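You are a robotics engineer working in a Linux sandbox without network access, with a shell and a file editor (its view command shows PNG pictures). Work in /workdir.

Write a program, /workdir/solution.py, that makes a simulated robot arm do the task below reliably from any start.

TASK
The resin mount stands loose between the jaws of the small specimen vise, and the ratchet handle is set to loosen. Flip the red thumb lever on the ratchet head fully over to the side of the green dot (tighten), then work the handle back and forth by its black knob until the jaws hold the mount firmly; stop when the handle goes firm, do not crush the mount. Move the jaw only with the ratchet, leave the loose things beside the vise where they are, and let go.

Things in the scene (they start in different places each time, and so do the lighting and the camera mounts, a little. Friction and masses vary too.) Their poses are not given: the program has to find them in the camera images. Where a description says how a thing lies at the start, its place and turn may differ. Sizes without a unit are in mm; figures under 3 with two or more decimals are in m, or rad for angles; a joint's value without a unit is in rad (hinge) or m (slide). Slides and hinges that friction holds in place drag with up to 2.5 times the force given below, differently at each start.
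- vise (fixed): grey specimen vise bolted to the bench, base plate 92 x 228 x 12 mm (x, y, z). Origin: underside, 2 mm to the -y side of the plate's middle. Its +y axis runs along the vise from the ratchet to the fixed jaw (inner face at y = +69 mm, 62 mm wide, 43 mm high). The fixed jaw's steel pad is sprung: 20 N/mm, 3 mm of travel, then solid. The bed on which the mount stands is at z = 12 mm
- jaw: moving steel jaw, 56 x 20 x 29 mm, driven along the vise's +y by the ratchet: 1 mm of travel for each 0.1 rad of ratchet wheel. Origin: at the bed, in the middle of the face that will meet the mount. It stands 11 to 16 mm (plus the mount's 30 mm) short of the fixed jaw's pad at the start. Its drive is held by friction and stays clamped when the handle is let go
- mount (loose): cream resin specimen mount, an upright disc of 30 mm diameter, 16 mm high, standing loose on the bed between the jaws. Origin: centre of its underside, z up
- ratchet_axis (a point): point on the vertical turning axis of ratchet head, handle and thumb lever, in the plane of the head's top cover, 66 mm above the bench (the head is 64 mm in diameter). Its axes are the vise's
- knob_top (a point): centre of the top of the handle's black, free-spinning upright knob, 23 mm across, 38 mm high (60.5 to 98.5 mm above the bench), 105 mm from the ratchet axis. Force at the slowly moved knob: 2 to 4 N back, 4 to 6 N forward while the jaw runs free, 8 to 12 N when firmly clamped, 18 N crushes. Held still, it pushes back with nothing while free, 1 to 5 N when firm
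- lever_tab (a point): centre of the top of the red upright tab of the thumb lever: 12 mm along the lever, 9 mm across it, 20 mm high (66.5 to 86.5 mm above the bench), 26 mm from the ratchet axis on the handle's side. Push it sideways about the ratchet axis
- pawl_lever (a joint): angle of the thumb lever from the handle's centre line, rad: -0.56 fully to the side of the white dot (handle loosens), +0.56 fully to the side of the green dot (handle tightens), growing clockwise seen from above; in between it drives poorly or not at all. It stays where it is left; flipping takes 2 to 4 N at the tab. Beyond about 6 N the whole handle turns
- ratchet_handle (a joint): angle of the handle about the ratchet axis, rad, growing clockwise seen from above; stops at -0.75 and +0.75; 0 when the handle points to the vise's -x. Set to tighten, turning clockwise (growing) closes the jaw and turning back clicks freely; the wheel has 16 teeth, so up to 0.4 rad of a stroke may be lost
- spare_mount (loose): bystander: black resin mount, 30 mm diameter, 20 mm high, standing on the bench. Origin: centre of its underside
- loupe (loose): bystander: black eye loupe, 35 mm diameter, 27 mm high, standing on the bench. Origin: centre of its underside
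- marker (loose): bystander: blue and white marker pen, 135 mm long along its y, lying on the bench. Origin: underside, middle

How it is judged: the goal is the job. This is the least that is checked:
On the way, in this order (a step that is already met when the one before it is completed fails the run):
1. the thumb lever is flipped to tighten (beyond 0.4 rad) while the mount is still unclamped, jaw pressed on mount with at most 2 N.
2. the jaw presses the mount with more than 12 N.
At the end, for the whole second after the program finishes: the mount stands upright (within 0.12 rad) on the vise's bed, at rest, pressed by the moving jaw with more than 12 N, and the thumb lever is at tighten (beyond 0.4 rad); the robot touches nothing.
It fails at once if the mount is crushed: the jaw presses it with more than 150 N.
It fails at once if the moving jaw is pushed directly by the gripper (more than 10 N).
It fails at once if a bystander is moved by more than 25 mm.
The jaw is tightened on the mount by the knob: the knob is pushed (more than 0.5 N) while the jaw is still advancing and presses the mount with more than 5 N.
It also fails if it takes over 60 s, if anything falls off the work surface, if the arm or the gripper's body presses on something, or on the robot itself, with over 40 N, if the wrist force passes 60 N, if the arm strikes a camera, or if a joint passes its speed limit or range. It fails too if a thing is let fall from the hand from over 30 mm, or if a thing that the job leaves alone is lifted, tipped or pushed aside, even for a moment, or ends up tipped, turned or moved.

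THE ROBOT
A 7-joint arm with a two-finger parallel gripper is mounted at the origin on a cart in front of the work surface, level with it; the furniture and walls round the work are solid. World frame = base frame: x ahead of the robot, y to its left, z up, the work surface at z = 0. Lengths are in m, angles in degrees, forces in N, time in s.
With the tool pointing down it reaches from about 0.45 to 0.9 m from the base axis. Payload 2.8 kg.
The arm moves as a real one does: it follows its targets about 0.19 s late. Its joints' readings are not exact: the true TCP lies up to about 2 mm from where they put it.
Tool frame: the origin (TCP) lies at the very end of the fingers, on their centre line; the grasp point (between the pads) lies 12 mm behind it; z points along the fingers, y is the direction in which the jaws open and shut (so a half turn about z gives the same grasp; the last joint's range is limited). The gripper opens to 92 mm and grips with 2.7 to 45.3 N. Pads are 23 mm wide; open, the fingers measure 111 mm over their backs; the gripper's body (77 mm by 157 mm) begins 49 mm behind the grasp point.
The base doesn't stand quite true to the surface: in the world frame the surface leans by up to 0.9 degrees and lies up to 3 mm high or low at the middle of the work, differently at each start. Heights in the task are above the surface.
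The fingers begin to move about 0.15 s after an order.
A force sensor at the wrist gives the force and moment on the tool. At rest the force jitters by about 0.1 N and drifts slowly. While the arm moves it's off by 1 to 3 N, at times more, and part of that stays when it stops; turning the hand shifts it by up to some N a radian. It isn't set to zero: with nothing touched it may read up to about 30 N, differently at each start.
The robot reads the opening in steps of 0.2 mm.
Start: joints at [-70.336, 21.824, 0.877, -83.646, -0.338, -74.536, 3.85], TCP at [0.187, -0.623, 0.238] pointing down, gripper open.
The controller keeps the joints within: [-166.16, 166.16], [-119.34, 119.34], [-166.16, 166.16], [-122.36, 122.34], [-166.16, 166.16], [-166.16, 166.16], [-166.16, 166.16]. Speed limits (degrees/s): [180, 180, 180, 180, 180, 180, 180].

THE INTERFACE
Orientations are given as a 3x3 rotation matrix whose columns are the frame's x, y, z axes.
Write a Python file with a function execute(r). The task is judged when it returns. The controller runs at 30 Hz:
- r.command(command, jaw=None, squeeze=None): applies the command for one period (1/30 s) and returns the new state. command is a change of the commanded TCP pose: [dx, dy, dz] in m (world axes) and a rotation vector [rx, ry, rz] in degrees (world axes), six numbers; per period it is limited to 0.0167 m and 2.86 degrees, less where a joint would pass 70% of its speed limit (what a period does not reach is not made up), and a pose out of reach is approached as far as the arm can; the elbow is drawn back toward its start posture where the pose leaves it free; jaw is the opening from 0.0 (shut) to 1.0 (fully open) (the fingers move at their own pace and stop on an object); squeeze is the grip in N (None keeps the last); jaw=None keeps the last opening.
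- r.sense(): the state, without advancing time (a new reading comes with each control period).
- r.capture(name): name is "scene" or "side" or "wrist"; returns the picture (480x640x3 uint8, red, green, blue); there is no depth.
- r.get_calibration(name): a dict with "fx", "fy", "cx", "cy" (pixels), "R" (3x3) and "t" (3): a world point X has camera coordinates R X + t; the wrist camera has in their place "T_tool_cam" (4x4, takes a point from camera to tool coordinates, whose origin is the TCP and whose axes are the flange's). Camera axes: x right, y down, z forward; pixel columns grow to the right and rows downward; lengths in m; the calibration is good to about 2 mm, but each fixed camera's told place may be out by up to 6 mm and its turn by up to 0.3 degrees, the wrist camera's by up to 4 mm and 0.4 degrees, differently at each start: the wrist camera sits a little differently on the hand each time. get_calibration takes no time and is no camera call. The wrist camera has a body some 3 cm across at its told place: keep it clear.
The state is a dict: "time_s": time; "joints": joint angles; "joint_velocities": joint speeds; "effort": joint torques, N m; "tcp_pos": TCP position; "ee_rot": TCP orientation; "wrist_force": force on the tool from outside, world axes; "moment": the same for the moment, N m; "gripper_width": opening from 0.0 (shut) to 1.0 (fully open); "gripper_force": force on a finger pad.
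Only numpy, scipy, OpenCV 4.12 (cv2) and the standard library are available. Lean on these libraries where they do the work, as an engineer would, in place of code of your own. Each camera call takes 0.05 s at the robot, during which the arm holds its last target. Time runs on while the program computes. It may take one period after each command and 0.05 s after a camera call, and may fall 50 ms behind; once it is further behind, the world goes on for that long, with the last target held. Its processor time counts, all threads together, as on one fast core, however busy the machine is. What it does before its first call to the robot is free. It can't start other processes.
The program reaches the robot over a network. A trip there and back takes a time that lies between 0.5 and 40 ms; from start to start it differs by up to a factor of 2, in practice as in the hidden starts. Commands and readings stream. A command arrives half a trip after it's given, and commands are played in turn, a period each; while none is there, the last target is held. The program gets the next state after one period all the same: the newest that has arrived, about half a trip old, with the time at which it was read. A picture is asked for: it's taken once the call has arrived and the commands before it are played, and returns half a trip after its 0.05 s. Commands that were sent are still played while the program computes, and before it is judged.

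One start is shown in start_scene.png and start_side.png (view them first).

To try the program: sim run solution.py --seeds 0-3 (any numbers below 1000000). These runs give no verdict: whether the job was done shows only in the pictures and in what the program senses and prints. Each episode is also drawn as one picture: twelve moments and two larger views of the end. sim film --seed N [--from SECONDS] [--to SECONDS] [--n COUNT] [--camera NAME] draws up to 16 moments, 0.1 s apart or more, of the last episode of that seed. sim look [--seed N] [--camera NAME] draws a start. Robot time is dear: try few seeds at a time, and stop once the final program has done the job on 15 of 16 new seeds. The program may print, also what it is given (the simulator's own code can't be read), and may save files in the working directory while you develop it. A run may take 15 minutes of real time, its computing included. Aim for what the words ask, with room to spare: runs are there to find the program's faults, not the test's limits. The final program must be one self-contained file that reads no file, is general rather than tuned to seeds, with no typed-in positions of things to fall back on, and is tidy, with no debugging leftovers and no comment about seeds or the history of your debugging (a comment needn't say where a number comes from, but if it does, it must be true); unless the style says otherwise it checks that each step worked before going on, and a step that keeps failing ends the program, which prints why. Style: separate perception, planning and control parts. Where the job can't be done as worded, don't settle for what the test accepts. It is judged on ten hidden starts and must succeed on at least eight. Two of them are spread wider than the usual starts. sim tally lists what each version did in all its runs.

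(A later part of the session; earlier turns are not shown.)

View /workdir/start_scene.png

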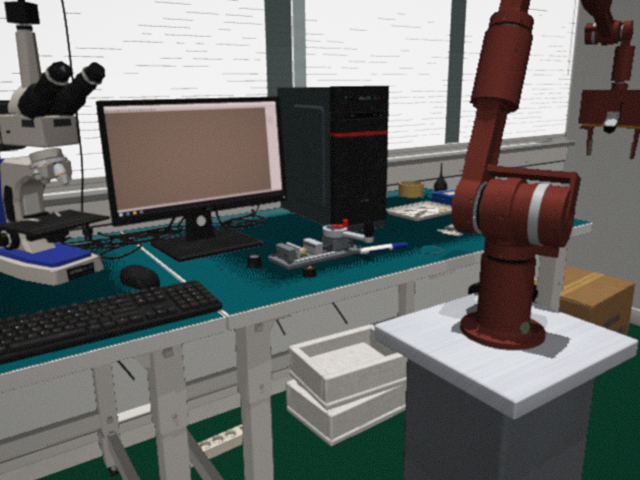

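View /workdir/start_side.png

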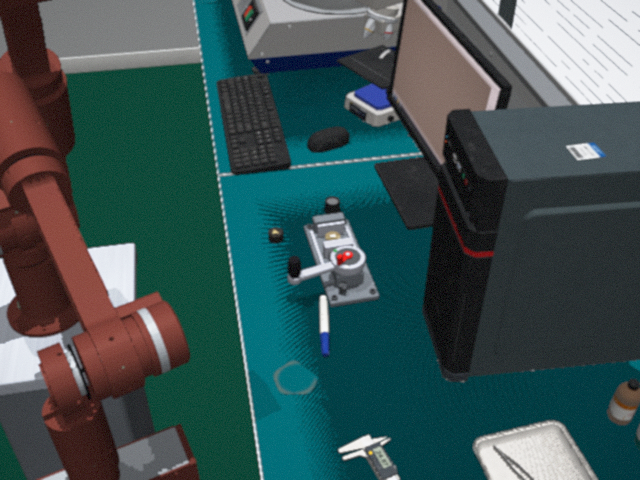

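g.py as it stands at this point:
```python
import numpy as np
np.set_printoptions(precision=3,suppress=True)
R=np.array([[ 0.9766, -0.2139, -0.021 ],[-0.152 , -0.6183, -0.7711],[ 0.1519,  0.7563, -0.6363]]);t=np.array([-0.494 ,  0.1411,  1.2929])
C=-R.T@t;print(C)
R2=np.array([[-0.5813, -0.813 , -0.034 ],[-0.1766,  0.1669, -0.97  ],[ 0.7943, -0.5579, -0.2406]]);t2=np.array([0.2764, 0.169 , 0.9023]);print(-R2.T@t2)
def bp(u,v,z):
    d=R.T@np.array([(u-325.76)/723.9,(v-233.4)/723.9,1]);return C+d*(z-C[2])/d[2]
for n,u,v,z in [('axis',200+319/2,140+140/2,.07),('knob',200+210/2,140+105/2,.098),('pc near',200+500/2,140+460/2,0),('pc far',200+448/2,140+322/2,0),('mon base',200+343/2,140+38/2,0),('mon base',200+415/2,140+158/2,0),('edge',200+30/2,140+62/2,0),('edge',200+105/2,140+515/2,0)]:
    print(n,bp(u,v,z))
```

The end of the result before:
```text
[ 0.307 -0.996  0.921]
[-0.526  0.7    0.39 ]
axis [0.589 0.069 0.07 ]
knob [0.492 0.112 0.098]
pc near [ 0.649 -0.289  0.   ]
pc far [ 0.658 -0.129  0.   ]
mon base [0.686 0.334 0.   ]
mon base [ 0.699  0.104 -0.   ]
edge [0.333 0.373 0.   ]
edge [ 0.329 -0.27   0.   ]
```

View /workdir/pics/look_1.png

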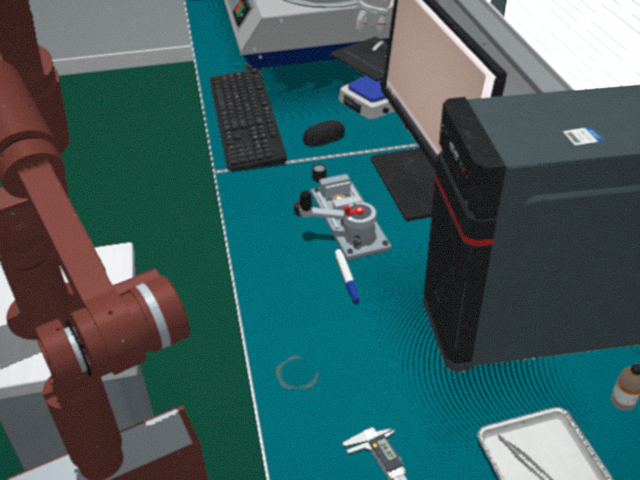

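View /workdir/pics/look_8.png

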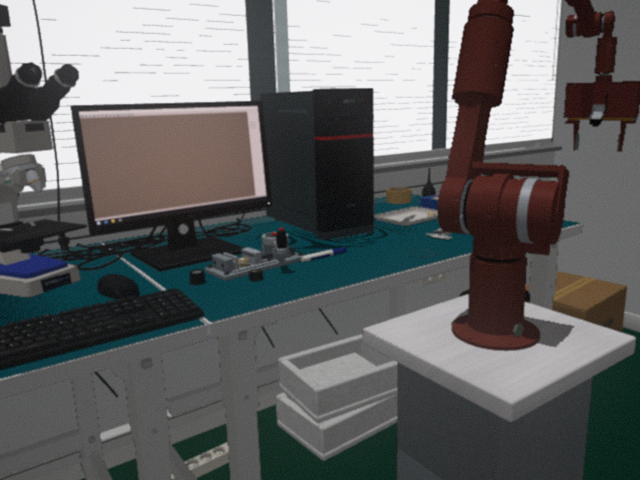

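```bash
cd /workdir; mkdir -p data; cat > p1.py <<'E'
import numpy as np, cv2, pickle, time
from scipy.spatial.transform import Rotation as Rot
def down(yaw):
    c,s=np.cos(yaw),np.sin(yaw); return np.array([[c,s,0],[s,-c,0],[0,0,-1.]])
def execute(r):
    np.set_printoptions(precision=4,suppress=True)
    s=r.sense(); st=dict(p=s['tcp_pos'].copy(),R=s['ee_rot'].copy())
    D=dict(side=r.capture('side'),scene=r.capture('scene'),cal={c:r.get_calibration(c) for c in('side','scene','wrist')},views=[],log=[])
    def step(p,R):
        s=r.command(np.r_[p-st['p'],np.degrees(Rot.from_matrix(R@st['R'].T).as_rotvec())]); st['p']=p;st['R']=R; D['log'].append((p,s));return s
    def move(p,R,T,via=None):
        p0,R0=st['p'],st['R'];w=Rot.from_matrix(R@R0.T).as_rotvec();n=int(T*30)
        for i in range(1,n+1):
            u=i/n;u=u*u*(3-2*u)
            q=p0+(p-p0)*u if via is None else (1-u)**2*p0+2*u*(1-u)*via+u*u*p
            step(q,Rot.from_rotvec(w*u).as_matrix()@R0)
    def look():
        for i in range(14): s=step(st['p'],st['R'])
        D['views'].append((r.capture('wrist'),s)); print(s['time_s'],s['tcp_pos']-st['p'],s['joints'],s['wrist_force'])
    c=D['cal']['side'];im=D['side'].astype(int)
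    m=((im[...,0]>110)&(im[...,0]>2.2*im[...,1])&(im[...,0]>2.2*im[...,2])).astype(np.uint8)
    n,l,S,ce=cv2.connectedComponentsWithStats(m);C=-c['R'].T@c['t'];best=None
    for i in range(1,n):
        d=c['R'].T@np.array([(ce[i,0]-c['cx'])/c['fx'],(ce[i,1]-c['cy'])/c['fy'],1]);X=C+d*(.074-C[2])/d[2]
        if .4<X[0]<.67 and abs(X[1])<.25:
            print(X,S[i])
            if best is None or S[i,4]>best[0]: best=(S[i,4],X)
    A=best[1]
    move(np.array([A[0]-.05,A[1]+.04,.2]),down(0),3.5,np.array([.42,-.35,.26]));look()
    move(np.array([A[0]-.04,A[1],.14]),down(0),1);look()
    move(np.array([A[0]-.04,A[1]-.02,.15]),down(.8),1.2);look()
    D['side2']=r.capture('side')
    pickle.dump(D,open(f'data/v_{int(A[0]*1000)}_{int(A[1]*1000)}.pkl','wb'))
E
sim run p1.py --seeds 0,1,5 || sim run p1.py --seeds 0-1; ls data pics
```

```text
seed 0: ran (8.71 s)
  peaks (forces smoothed over 0.04 s; joint_speed as a share of its limit): {'wrist_N': 0.66, 'joint_speed': 0.33}
  printed:
    [0.5734 0.0655 0.074 ] [344 206  20   9 102]
    4.0667 [-0.0026 -0.0014  0.0019] [  -0.9488    7.7108   18.6086 -106.3114   -2.8429  -66.2699   18.8766] [  3.1172   8.1759 -14.1973]
    5.5833 [-0.0041 -0.0001  0.0009] [   4.4269   12.6526    8.0642 -108.3315   -2.147   -59.1564   13.4836] [  3.0634   8.0206 -14.2799]
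    7.3083 [-0.0026 -0.0007  0.0016] [   3.9582   12.1446    5.9511 -107.5084   -1.3642  -60.2862  -35.2128] [  3.3663   7.49   -14.5381]
seed 1: ran (8.71 s)
  peaks (forces smoothed over 0.04 s; joint_speed as a share of its limit): {'wrist_N': 0.75, 'joint_speed': 0.32}
  printed:
    [0.6003 0.0091 0.074 ] [367 210  11  13  76]
    4.0667 [-0.0004 -0.0038  0.0013] [  -5.6936   10.3712   16.8226 -103.2293   -3.3771  -66.9485   12.5428] [ 1.6192 -6.8727 -3.7272]
    5.5917 [-0.0012  0.003   0.0003] [  -1.1254   15.5049    7.7203 -104.7068   -2.3829  -60.025     7.1726] [ 1.7464 -6.8263 -3.8941]
    7.3083 [-0.0002 -0.0008  0.0009] [  -2.8538   15.0467    6.8782 -103.8765   -2.0666  -61.1911  -40.9873] [ 0.9999 -7.0127 -3.5865]
seed 5: ran (8.71 s)
  peaks (forces smoothed over 0.04 s; joint_speed as a share of its limit): {'wrist_N': 0.81, 'joint_speed': 0.33}
  printed:
    [ 0.4976 -0.1776  0.074 ] [331 308  23  10 134]
    4.0667 [-0.005  -0.0004  0.0012] [ -21.3144    1.2504    9.3909 -113.3728   -0.4121  -65.3743  -11.5794] [  1.5563 -10.798   -1.7132]
    5.5917 [-0.0046 -0.0004  0.0012] [ -18.5017    8.4088    2.1396 -113.5638   -0.5834  -57.9552  -15.9381] [  2.0595 -10.7122  -2.2455]
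    7.3083 [-0.0035 -0.0009  0.002 ] [ -19.906     8.7344    1.0883 -111.6863   -0.158   -59.338   -64.3816] [  1.5772 -11.0513  -2.2344]
seed 0 drawn, picture: /workdir/pics/film_4_0.png
seed 1 drawn, picture: /workdir/pics/film_4_1.png
seed 5 drawn, picture: /workdir/pics/film_4_5.png
3 run
data:
v_497_-177.pkl
v_573_65.pkl
v_600_9.pkl

pics:
film_4_0.png
film_4_1.png
film_4_5.png
look_1.png
look_2.png
look_3.png
look_4.png
look_5.png
look_6.png
look_7.png
look_8.png
```

```bash
cd /workdir; python3 -c "
import cv2,numpy as np,pickle,glob
rows=[]
for f in sorted(glob.glob('data/v_*.pkl')):
    D=pickle.load(open(f,'rb'));rows.append(np.hstack([v[0][...,::-1] for v in D['views']]))
cv2.imwrite('m.png',np.vstack(rows))
cv2.imwrite('m2.png',cv2.resize(D['views'][1][0][...,::-1],None,fx=2.5,fy=2.5,interpolation=cv2.INTER_CUBIC))
import matplotlib;print(matplotlib.__version__)
"
```

View /workdir/m.png

View /workdir/m2.png

View /workdir/pics/film_4_5.png

```text
Traceback (most recent call last):
  File "<string>", line 8, in <module>
    import matplotlib;print(matplotlib.__version__)
    ^^^^^^^^^^^^^^^^^
ModuleNotFoundError: No module named 'matplotlib'
```

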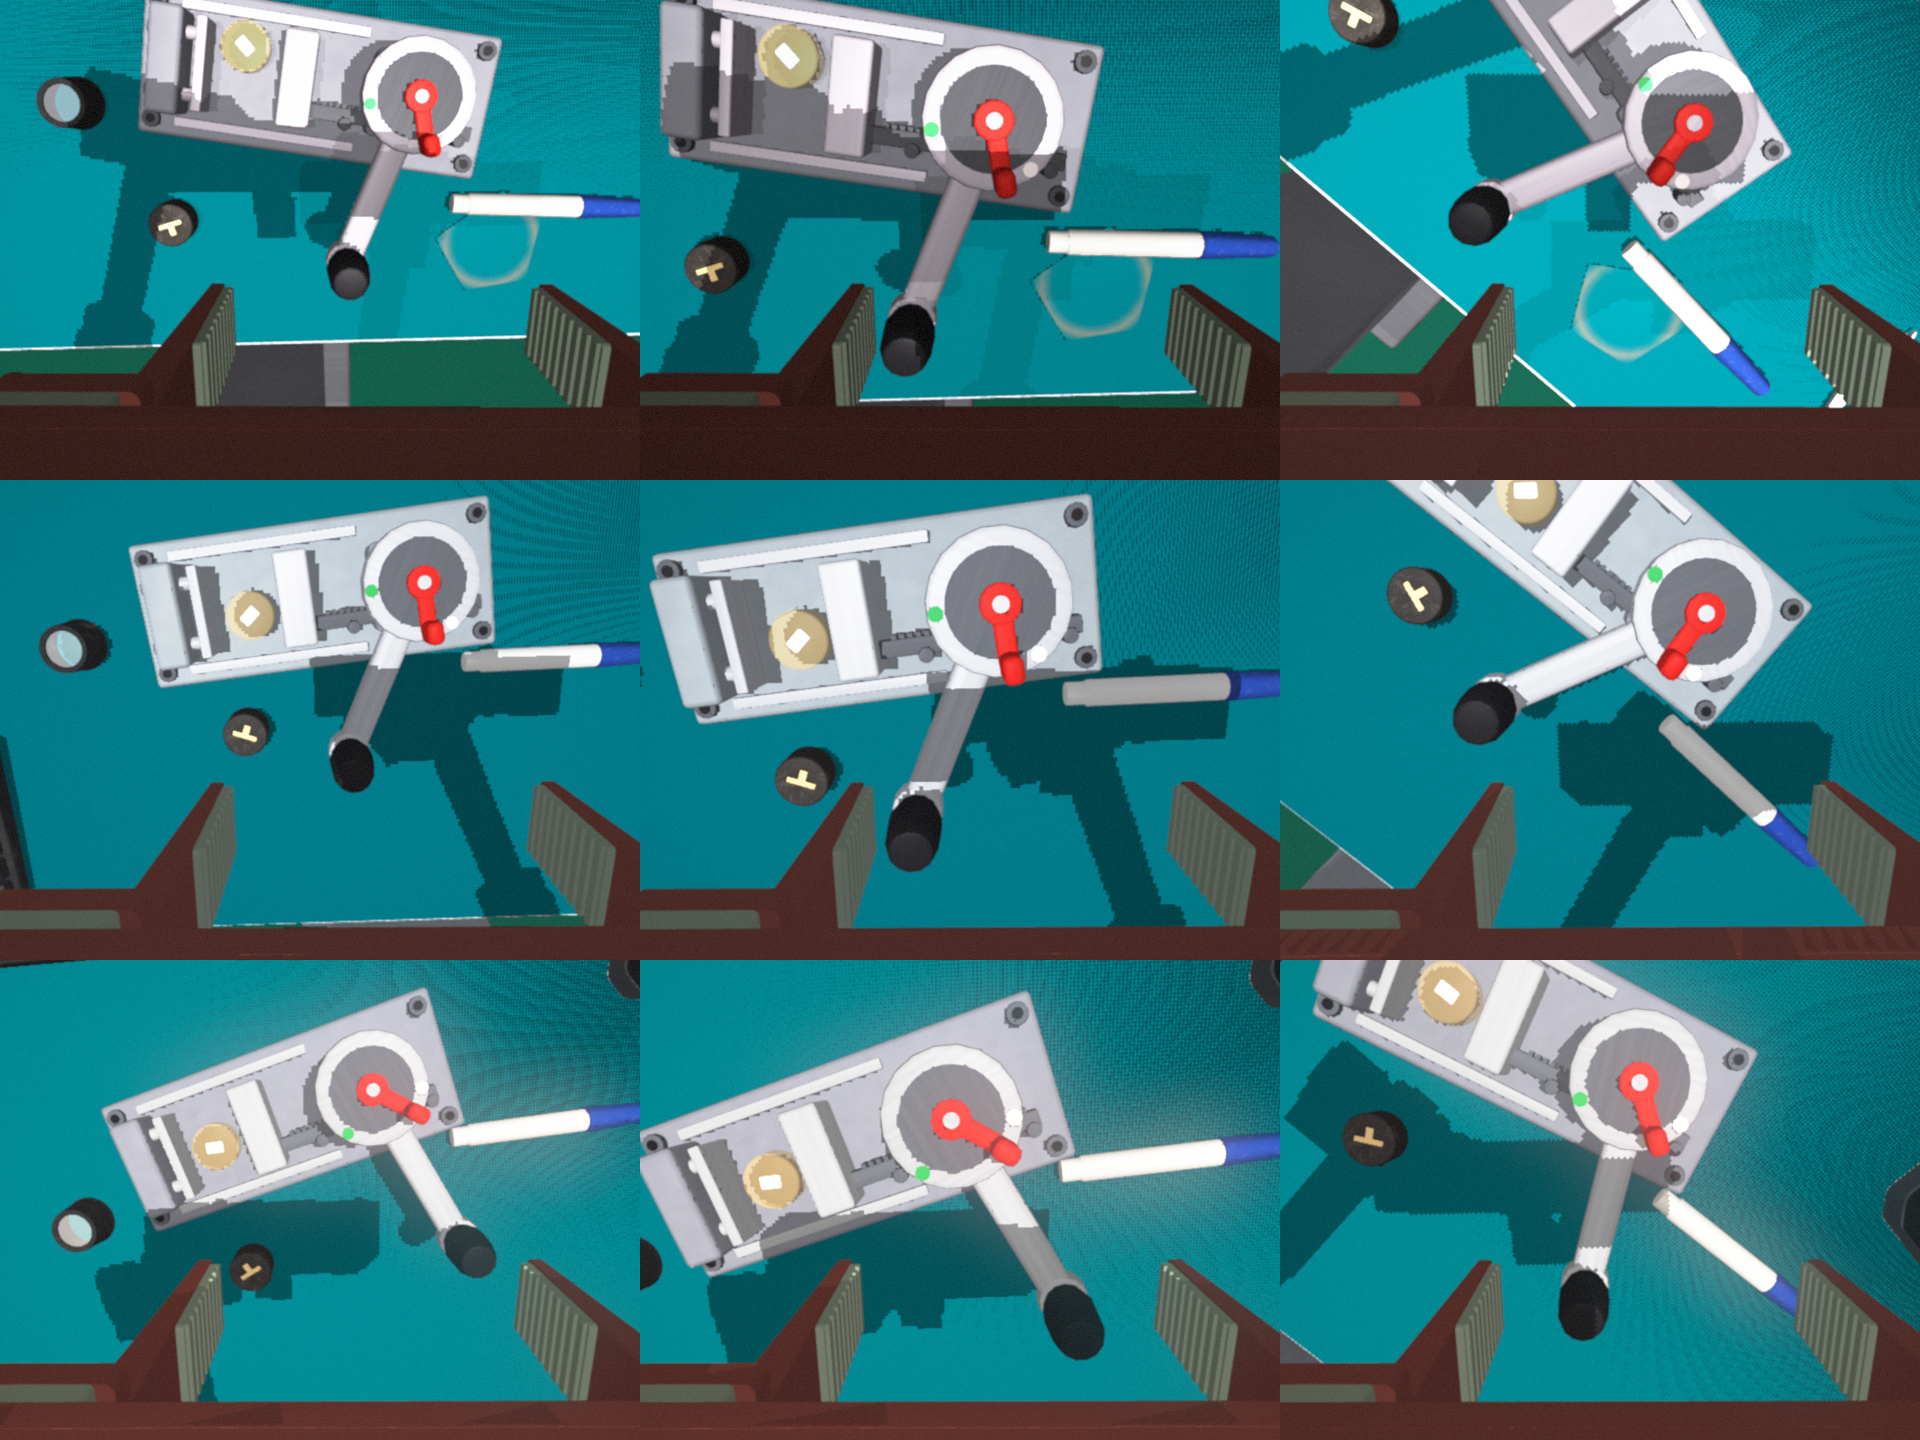

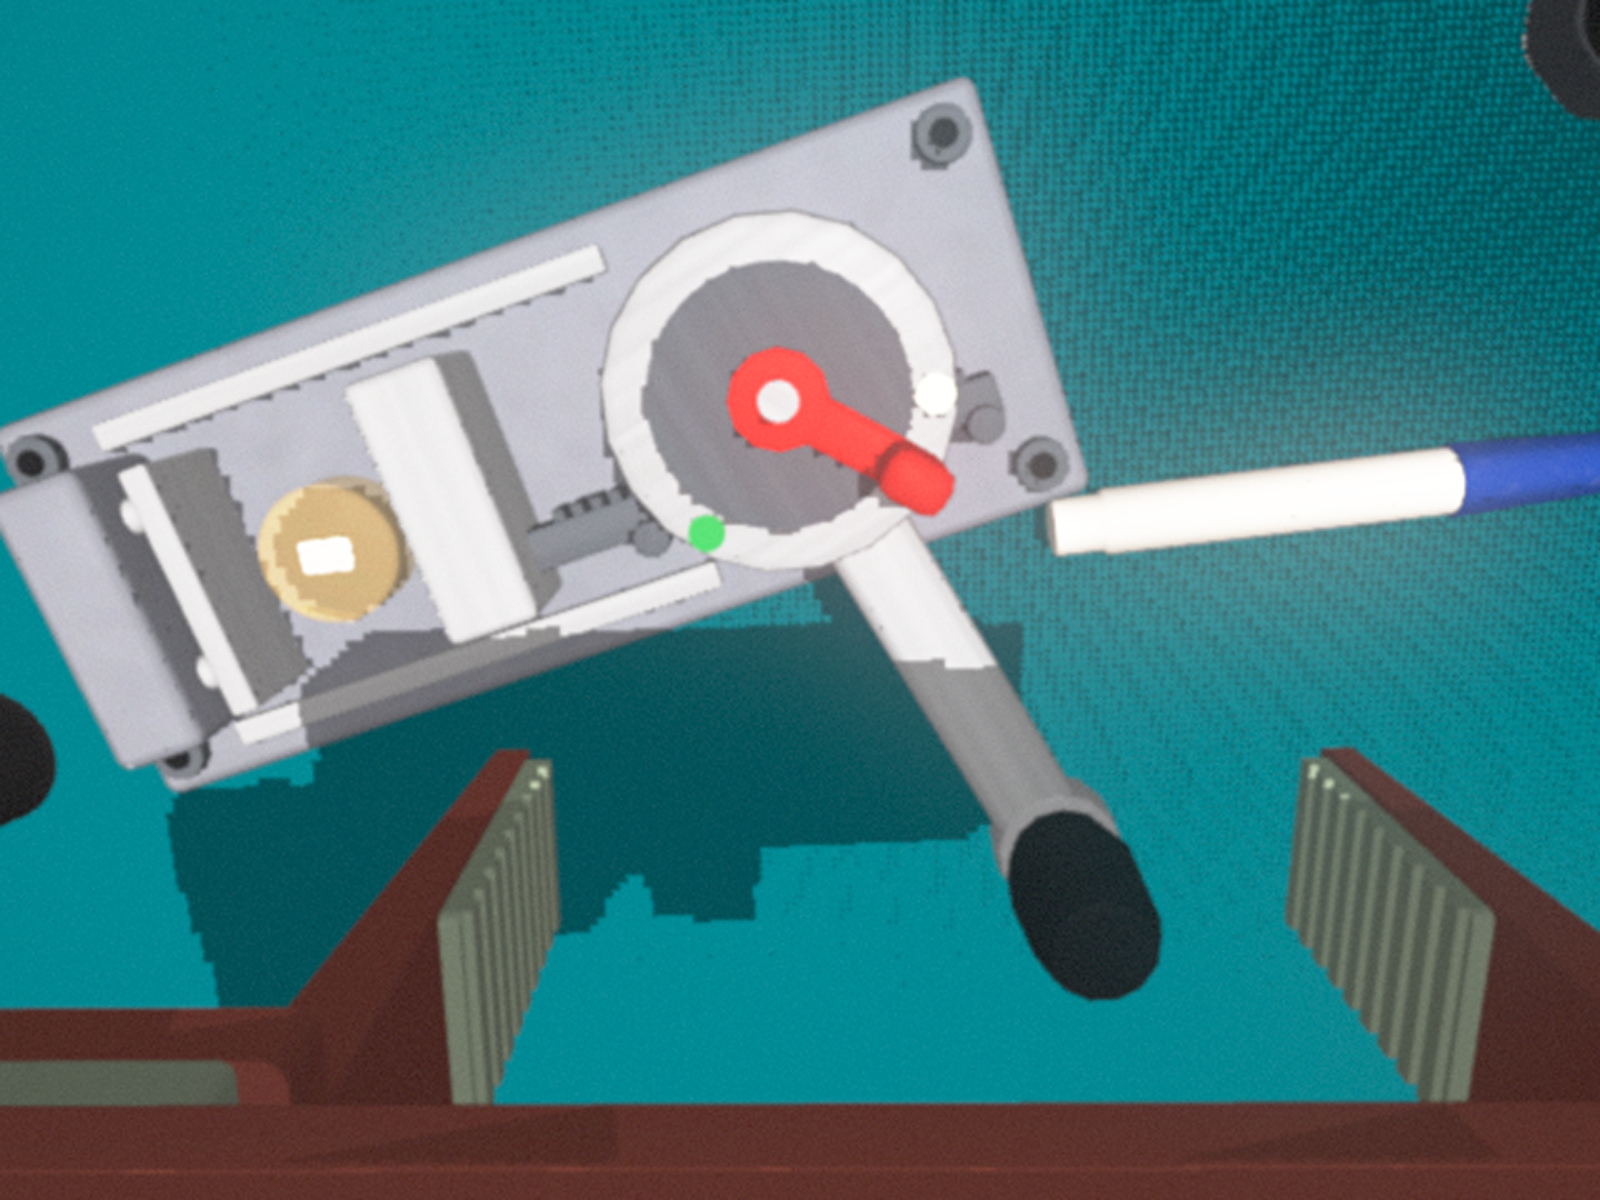

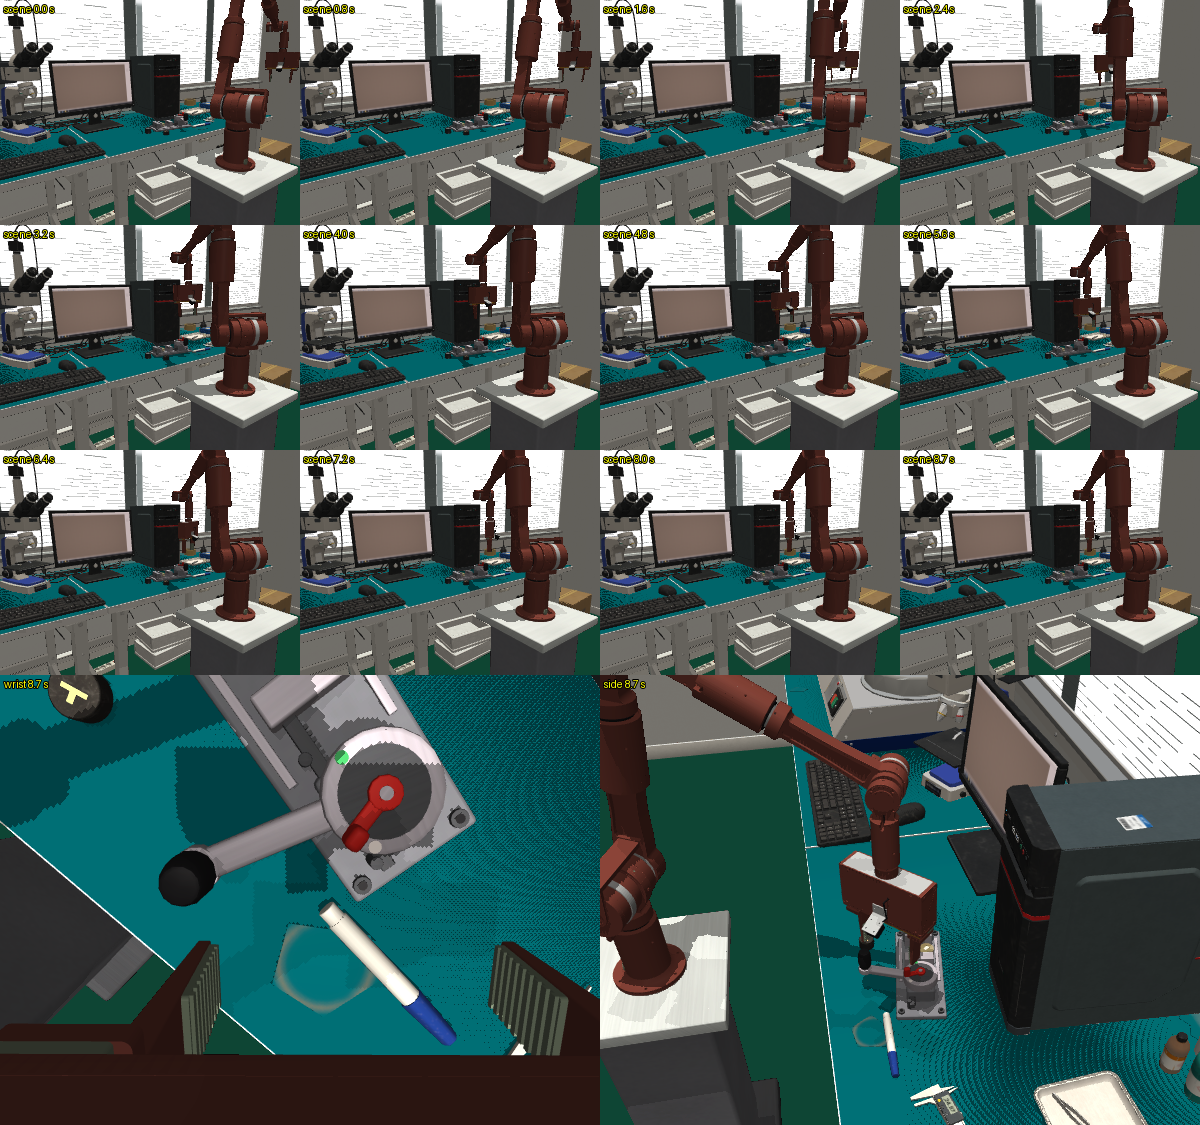

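```bash
cd /workdir; cat > plot.py <<'E'
import numpy as np,cv2
COL=[(0,0,220),(0,150,0),(220,0,0),(0,0,0),(200,0,200),(0,160,200)]
def panel(x,ys,title,W=1500,H=260,lim=None):
    im=np.full((H,W,3),255,np.uint8);ys=np.atleast_2d(np.array(ys,float));x=np.array(x)
    lo,hi=lim or (np.nanmin(ys),np.nanmax(ys));hi+=1e-9
    fx=lambda v:50+(v-x.min())/(np.ptp(x)+1e-9)*(W-60);fy=lambda v:H-20-(v-lo)/(hi-lo)*(H-35)
    def ticks(a,b,n):
        s=10**np.floor(np.log10((b-a)/n));s*=min([k for k in(1,2,5,10) if (b-a)/(s*k)<=n]);return np.arange(np.ceil(a/s)*s,b,s)
    for v in ticks(lo,hi,10): cv2.line(im,(50,int(fy(v))),(W,int(fy(v))),(220,)*3);cv2.putText(im,f'{v:.3g}',(2,int(fy(v))+4),0,.4,(0,0,0))
    for v in ticks(x.min(),x.max(),30): cv2.line(im,(int(fx(v)),0),(int(fx(v)),H-20),(220,)*3);cv2.putText(im,f'{v:.3g}',(int(fx(v))-8,H-5),0,.4,(0,0,0))
    for y,c in zip(ys,COL):
        k=np.isfinite(y);cv2.polylines(im,[np.c_[fx(x[k]),fy(y[k])].astype(np.int32)],False,c,1,cv2.LINE_AA)
    cv2.putText(im,title,(60,12),0,.5,(0,0,0));return im
E
python3 -c "
import pickle,glob,numpy as np,cv2
from plot import *
P=[]
for f in sorted(glob.glob('data/v_*.pkl')):
    D=pickle.load(open(f,'rb'));L=D['log'];t=[s['time_s'] for p,s in L]
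    F=np.array([s['wrist_force'] for p,s in L]);P.append(panel(t,(F-F[0]).T,'F'))
    print(D['cal']['wrist'])
P.append(panel(t,np.array([s['tcp_pos']-p for p,s in L]).T*1000,'err',lim=(-10,10)))
cv2.imwrite('m.png',np.vstack(P))"
for s in $(seq 10 39); do f=$(sim look --seed $s --camera side | awk '{print $2}'); cp $f data/side_$s.png; done
python3 -c "
import cv2,numpy as np
ims=[cv2.imread(f'data/side_{i}.png')[110:420,190:500] for i in range(10,40)]
cv2.imwrite('m2.png',np.vstack([np.hstack(ims[i:i+6]) for i in range(0,30,6)]))"; sim tally
```

View /workdir/m.png

View /workdir/m2.png

```text
{'fx': 496.3477516334125, 'fy': 496.3477516334125, 'cx': 320.77481169460606, 'cy': 238.697550441165, 'T_tool_cam': array([[-3.05571238e-04, -9.66432593e-01, -2.56920122e-01,
         6.73077683e-02],
       [ 9.99999795e-01, -4.40030558e-04,  4.65859570e-04,
        -1.68481990e-02],
       [-5.63274577e-04, -2.56919927e-01,  9.66432529e-01,
        -1.43830973e-01],
       [ 0.00000000e+00,  0.00000000e+00,  0.00000000e+00,
         1.00000000e+00]])}
{'fx': 496.3477516334125, 'fy': 496.3477516334125, 'cx': 320.77481169460606, 'cy': 238.697550441165, 'T_tool_cam': array([[-3.05571238e-04, -9.66432593e-01, -2.56920122e-01,
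         6.73029295e-02],
       [ 9.99999795e-01, -4.40030558e-04,  4.65859570e-04,
        -1.68504842e-02],
       [-5.63274577e-04, -2.56919927e-01,  9.66432529e-01,
        -1.43836108e-01],
       [ 0.00000000e+00,  0.00000000e+00,  0.00000000e+00,
         1.00000000e+00]])}
{'fx': 496.3477516334125, 'fy': 496.3477516334125, 'cx': 320.77481169460606, 'cy': 238.697550441165, 'T_tool_cam': array([[-3.05571238e-04, -9.66432593e-01, -2.56920122e-01,
         6.73025529e-02],
       [ 9.99999795e-01, -4.40030558e-04,  4.65859570e-04,
        -1.68470331e-02],
       [-5.63274577e-04, -2.56919927e-01,  9.66432529e-01,
        -1.43833534e-01],
       [ 0.00000000e+00,  0.00000000e+00,  0.00000000e+00,
         1.00000000e+00]])}
version 1, p0.py: 1 runs, on seeds 0; peak wrist force 0 N, highest fall 0 mm, largest shift of a thing to be left alone 0 mm
version 2, p1.py: 3 runs, on seeds 0-1,5; peak wrist force 1 N, highest fall 0 mm, largest shift of a thing to be left alone 0 mm
The program as it stands hasn't run.
```

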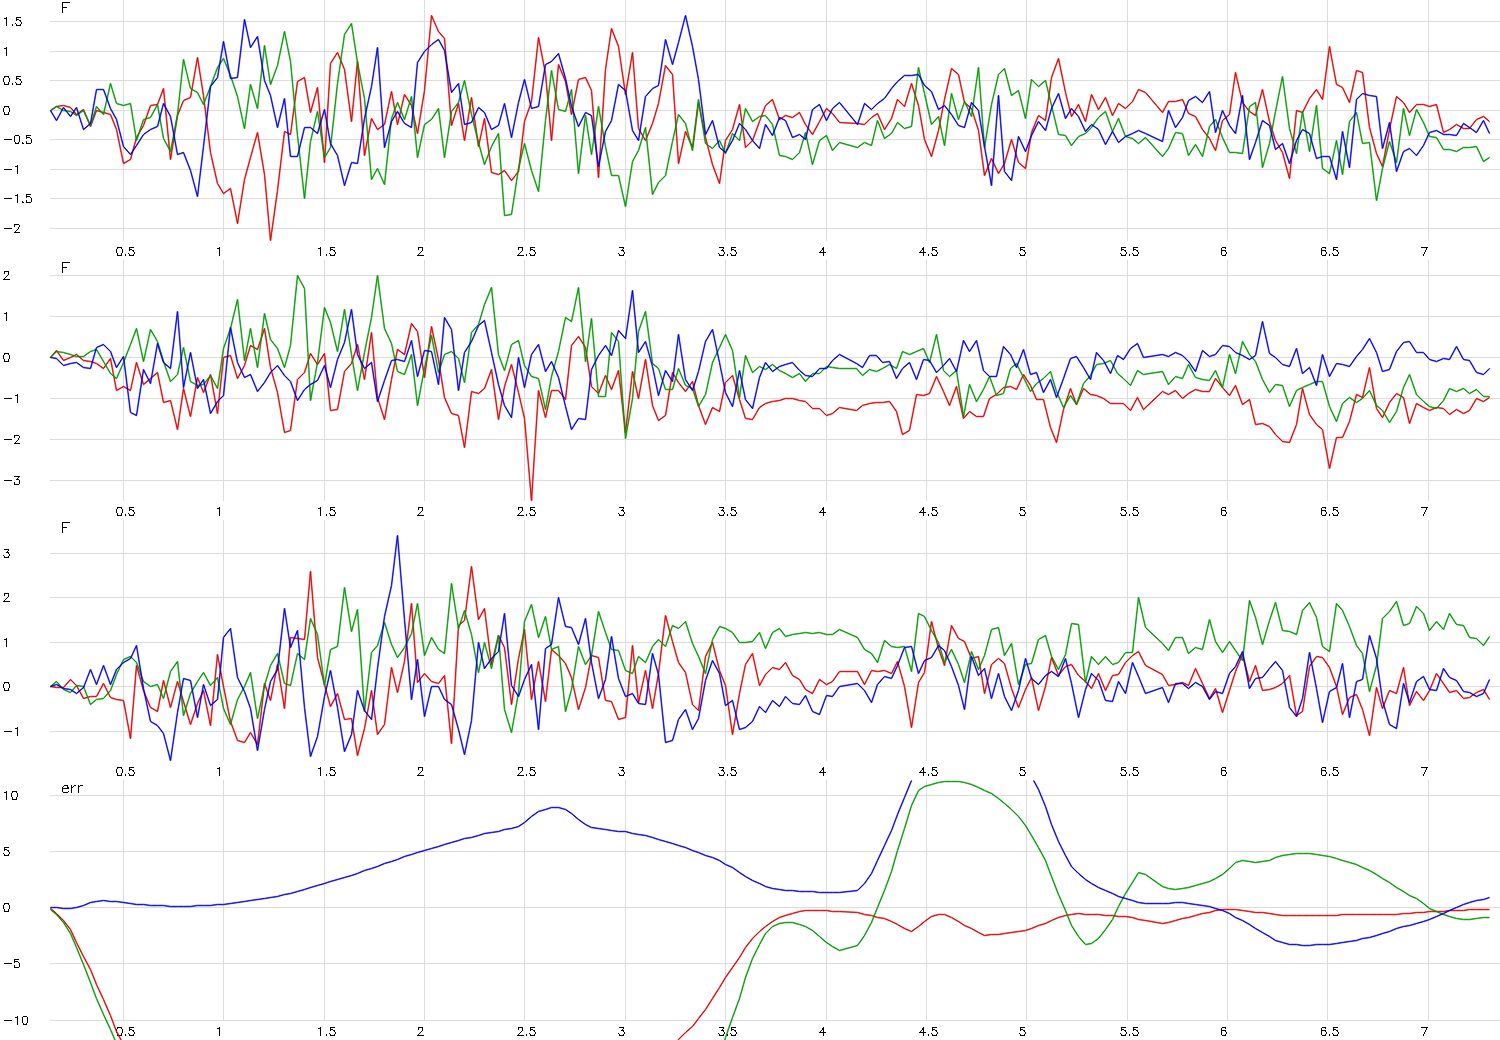

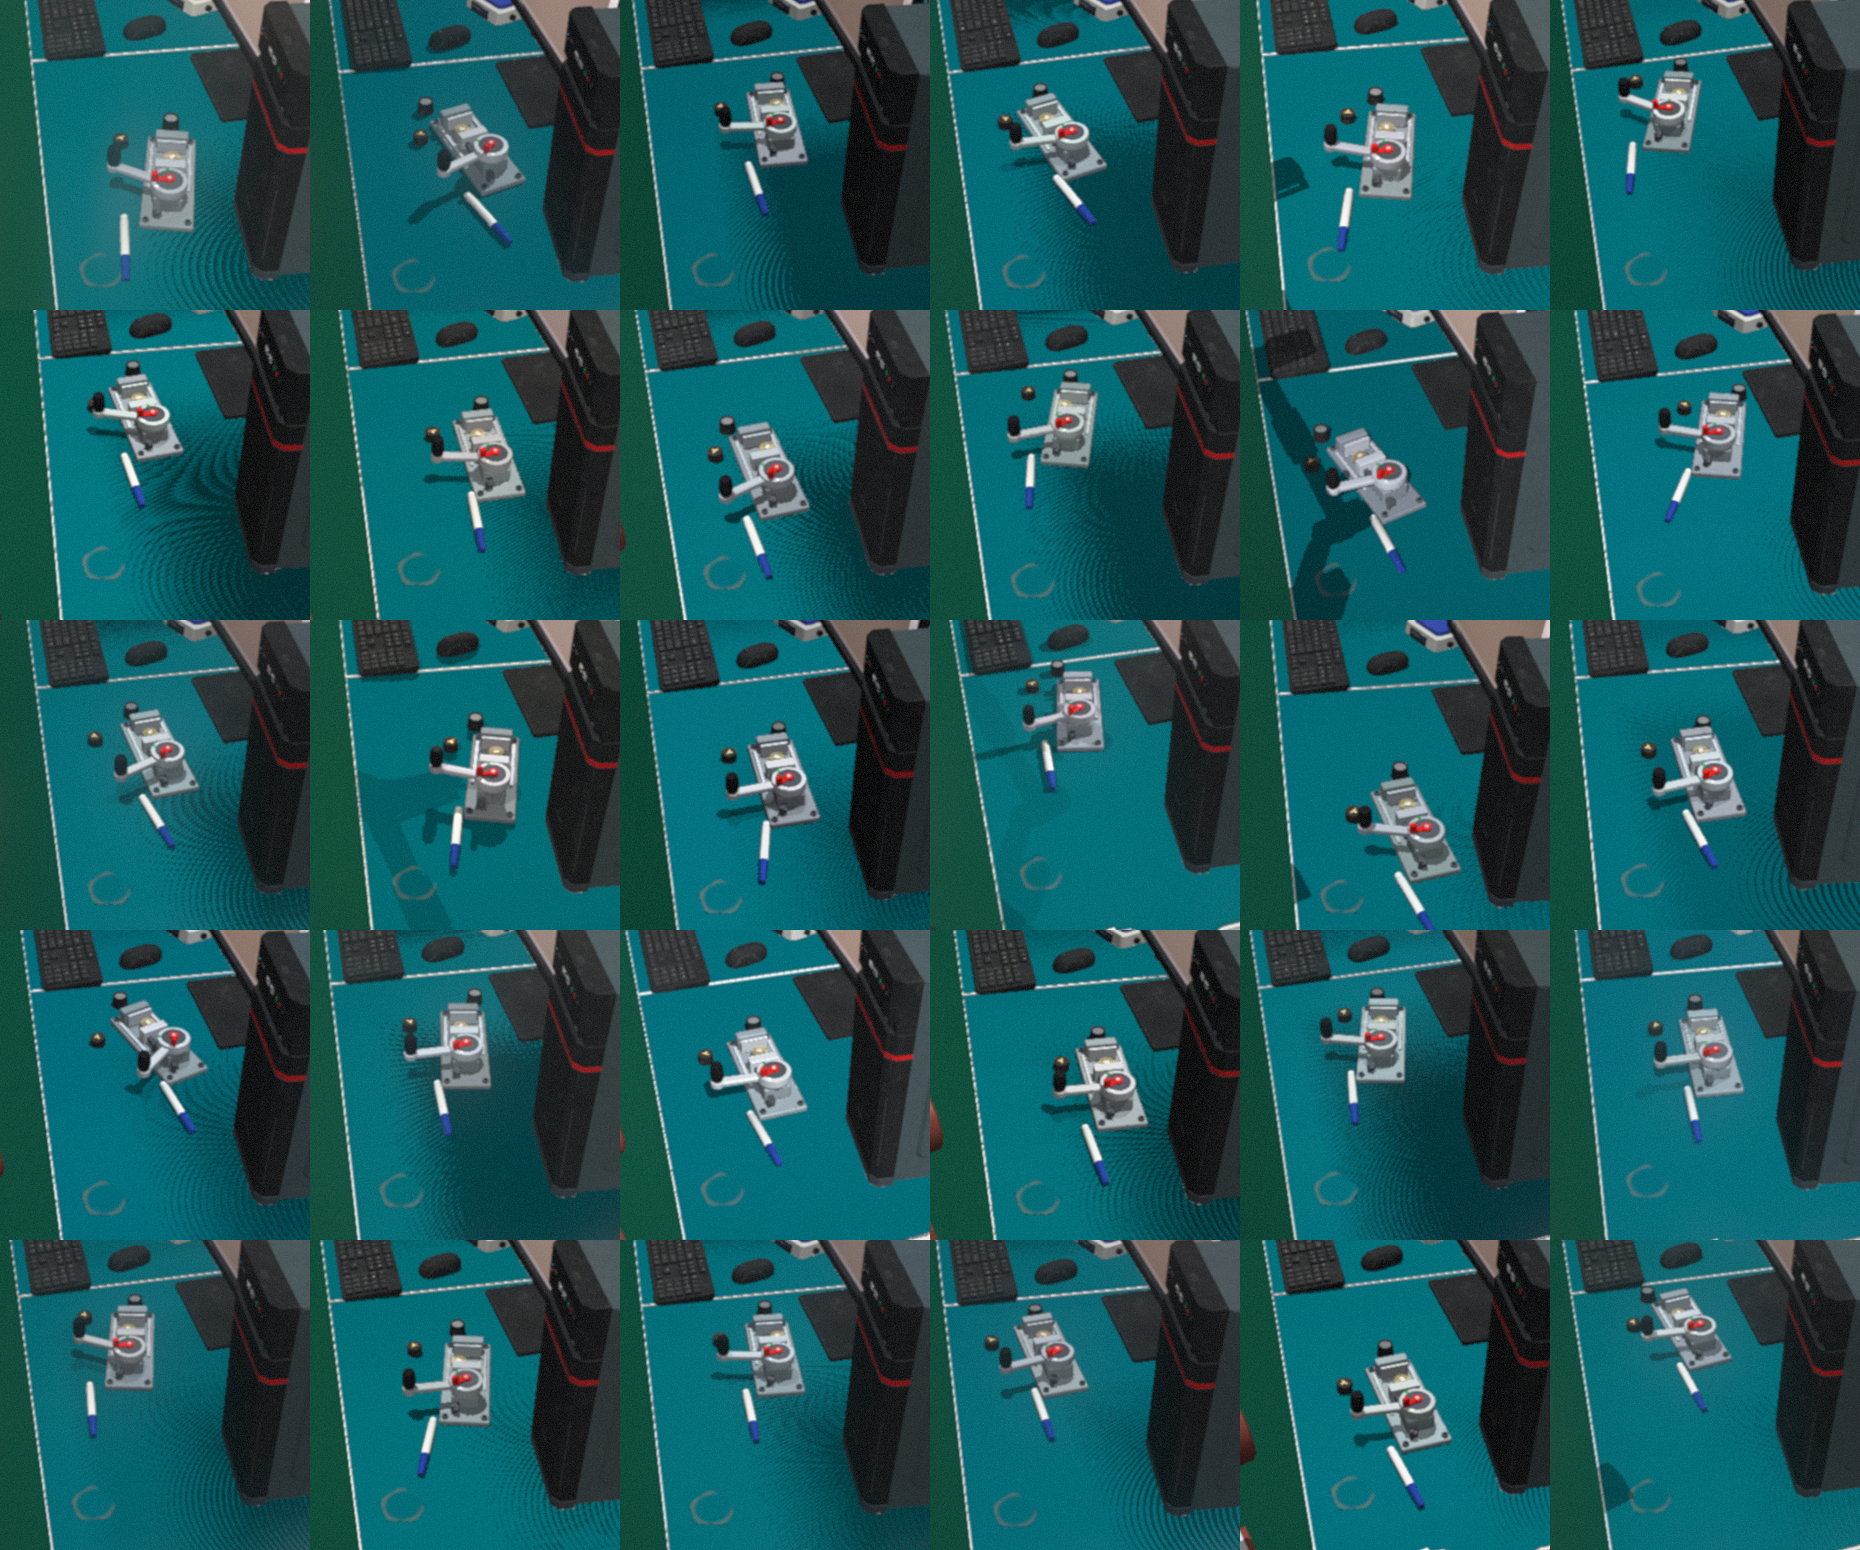

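```bash
cd /workdir; cat > g.py <<'E'
import pickle,glob,numpy as np,cv2
from scipy.optimize import least_squares
from scipy.spatial.transform import Rotation as Rot
np.set_printoptions(precision=4,suppress=True)
def feats(im):
    f=cv2.GaussianBlur(im,(0,0),.7).astype(np.float32);R,G,B=f.transpose(2,0,1)
    red=((R-np.maximum(G,B))>.38*R)&(R>70)
    cs,h=cv2.findContours(red.astype(np.uint8),cv2.RETR_CCOMP,cv2.CHAIN_APPROX_NONE)
    holes=[c for c,k in zip(cs,h[0]) if k[3]>=0 and 80<cv2.contourArea(c)<500]
    m=cv2.moments(min(holes,key=lambda c:c[:,0,1].mean()));hub=np.array([m['m10'],m['m01']])/m['m00']
    g=((G-np.maximum(R,B))>.15*G)&(G>60)
    n,l,S,ce=cv2.connectedComponentsWithStats(g.astype(np.uint8))
    i=[i for i in range(1,n) if np.linalg.norm(ce[i]-hub)<90 and S[i,4]>30];
    return hub,ce[i[0]]
out=[]
for f in sorted(glob.glob('data/v_*.pkl')):
    D=pickle.load(open(f,'rb'));c=D['cal']['wrist'];T=c['T_tool_cam']
    def proj(X,s,d):
        x=T[:3,:3].T@((s['ee_rot'].T@(X-s['tcp_pos']).T).T-T[:3,3]-d).T
        return np.stack([c['fx']*x[0]/x[2]+c['cx'],c['fy']*x[1]/x[2]+c['cy']],-1)
    F=[feats(v[0]) for v in D['views']]
    def res(p):
        d=np.r_[p[6:8],0]
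        return np.concatenate([np.r_[proj(p[:3],v[1],d)-a,proj(p[3:6],v[1],d)-b] for v,(a,b) in zip(D['views'],F)])
    s=least_squares(res,np.r_[.55,0,.07,.55,0,.07,0,0]);p=s.x;print(p,np.abs(s.fun).max(),np.linalg.norm(p[:2]-p[3:5]))
    row=[]
    for z,k in((p[5],1),(p[5]-.054,0)):
        v=D['views'][k]
        u,w=np.meshgrid(np.arange(900),np.arange(600))
        X=np.stack([p[0]-(w-200)/3000,p[1]-(u-650)/3000,0*u+z],-1).reshape(-1,3)
        m=proj(X,v[1],np.r_[p[6:8],0]).reshape(600,900,2).astype(np.float32)
        o=cv2.remap(v[0],m,None,cv2.INTER_CUBIC)[...,::-1].copy();cv2.circle(o,(650,200),96,(255,0,0));cv2.circle(o,(650,200),315,(255,0,0));cv2.circle(o,(650,200),2,(255,0,0));row.append(o)
    out.append(np.hstack(row))
cv2.imwrite('m.png',np.vstack(out))
E
python3 g.py
```

View /workdir/m.png

```text
[ 0.5109 -0.1749  0.0715  0.5071 -0.1478  0.0641 -0.0042 -0.0006] 0.7549124940294973 0.027301422388716575
[ 0.5915  0.0664  0.0762  0.5873  0.0936  0.0705  0.0014 -0.0005] 1.2125566839444417 0.02756490661731732
[0.6055 0.0301 0.0735 0.5814 0.043  0.0671 0.0008 0.0034] 0.8873831924706508 0.027384640252773176
```

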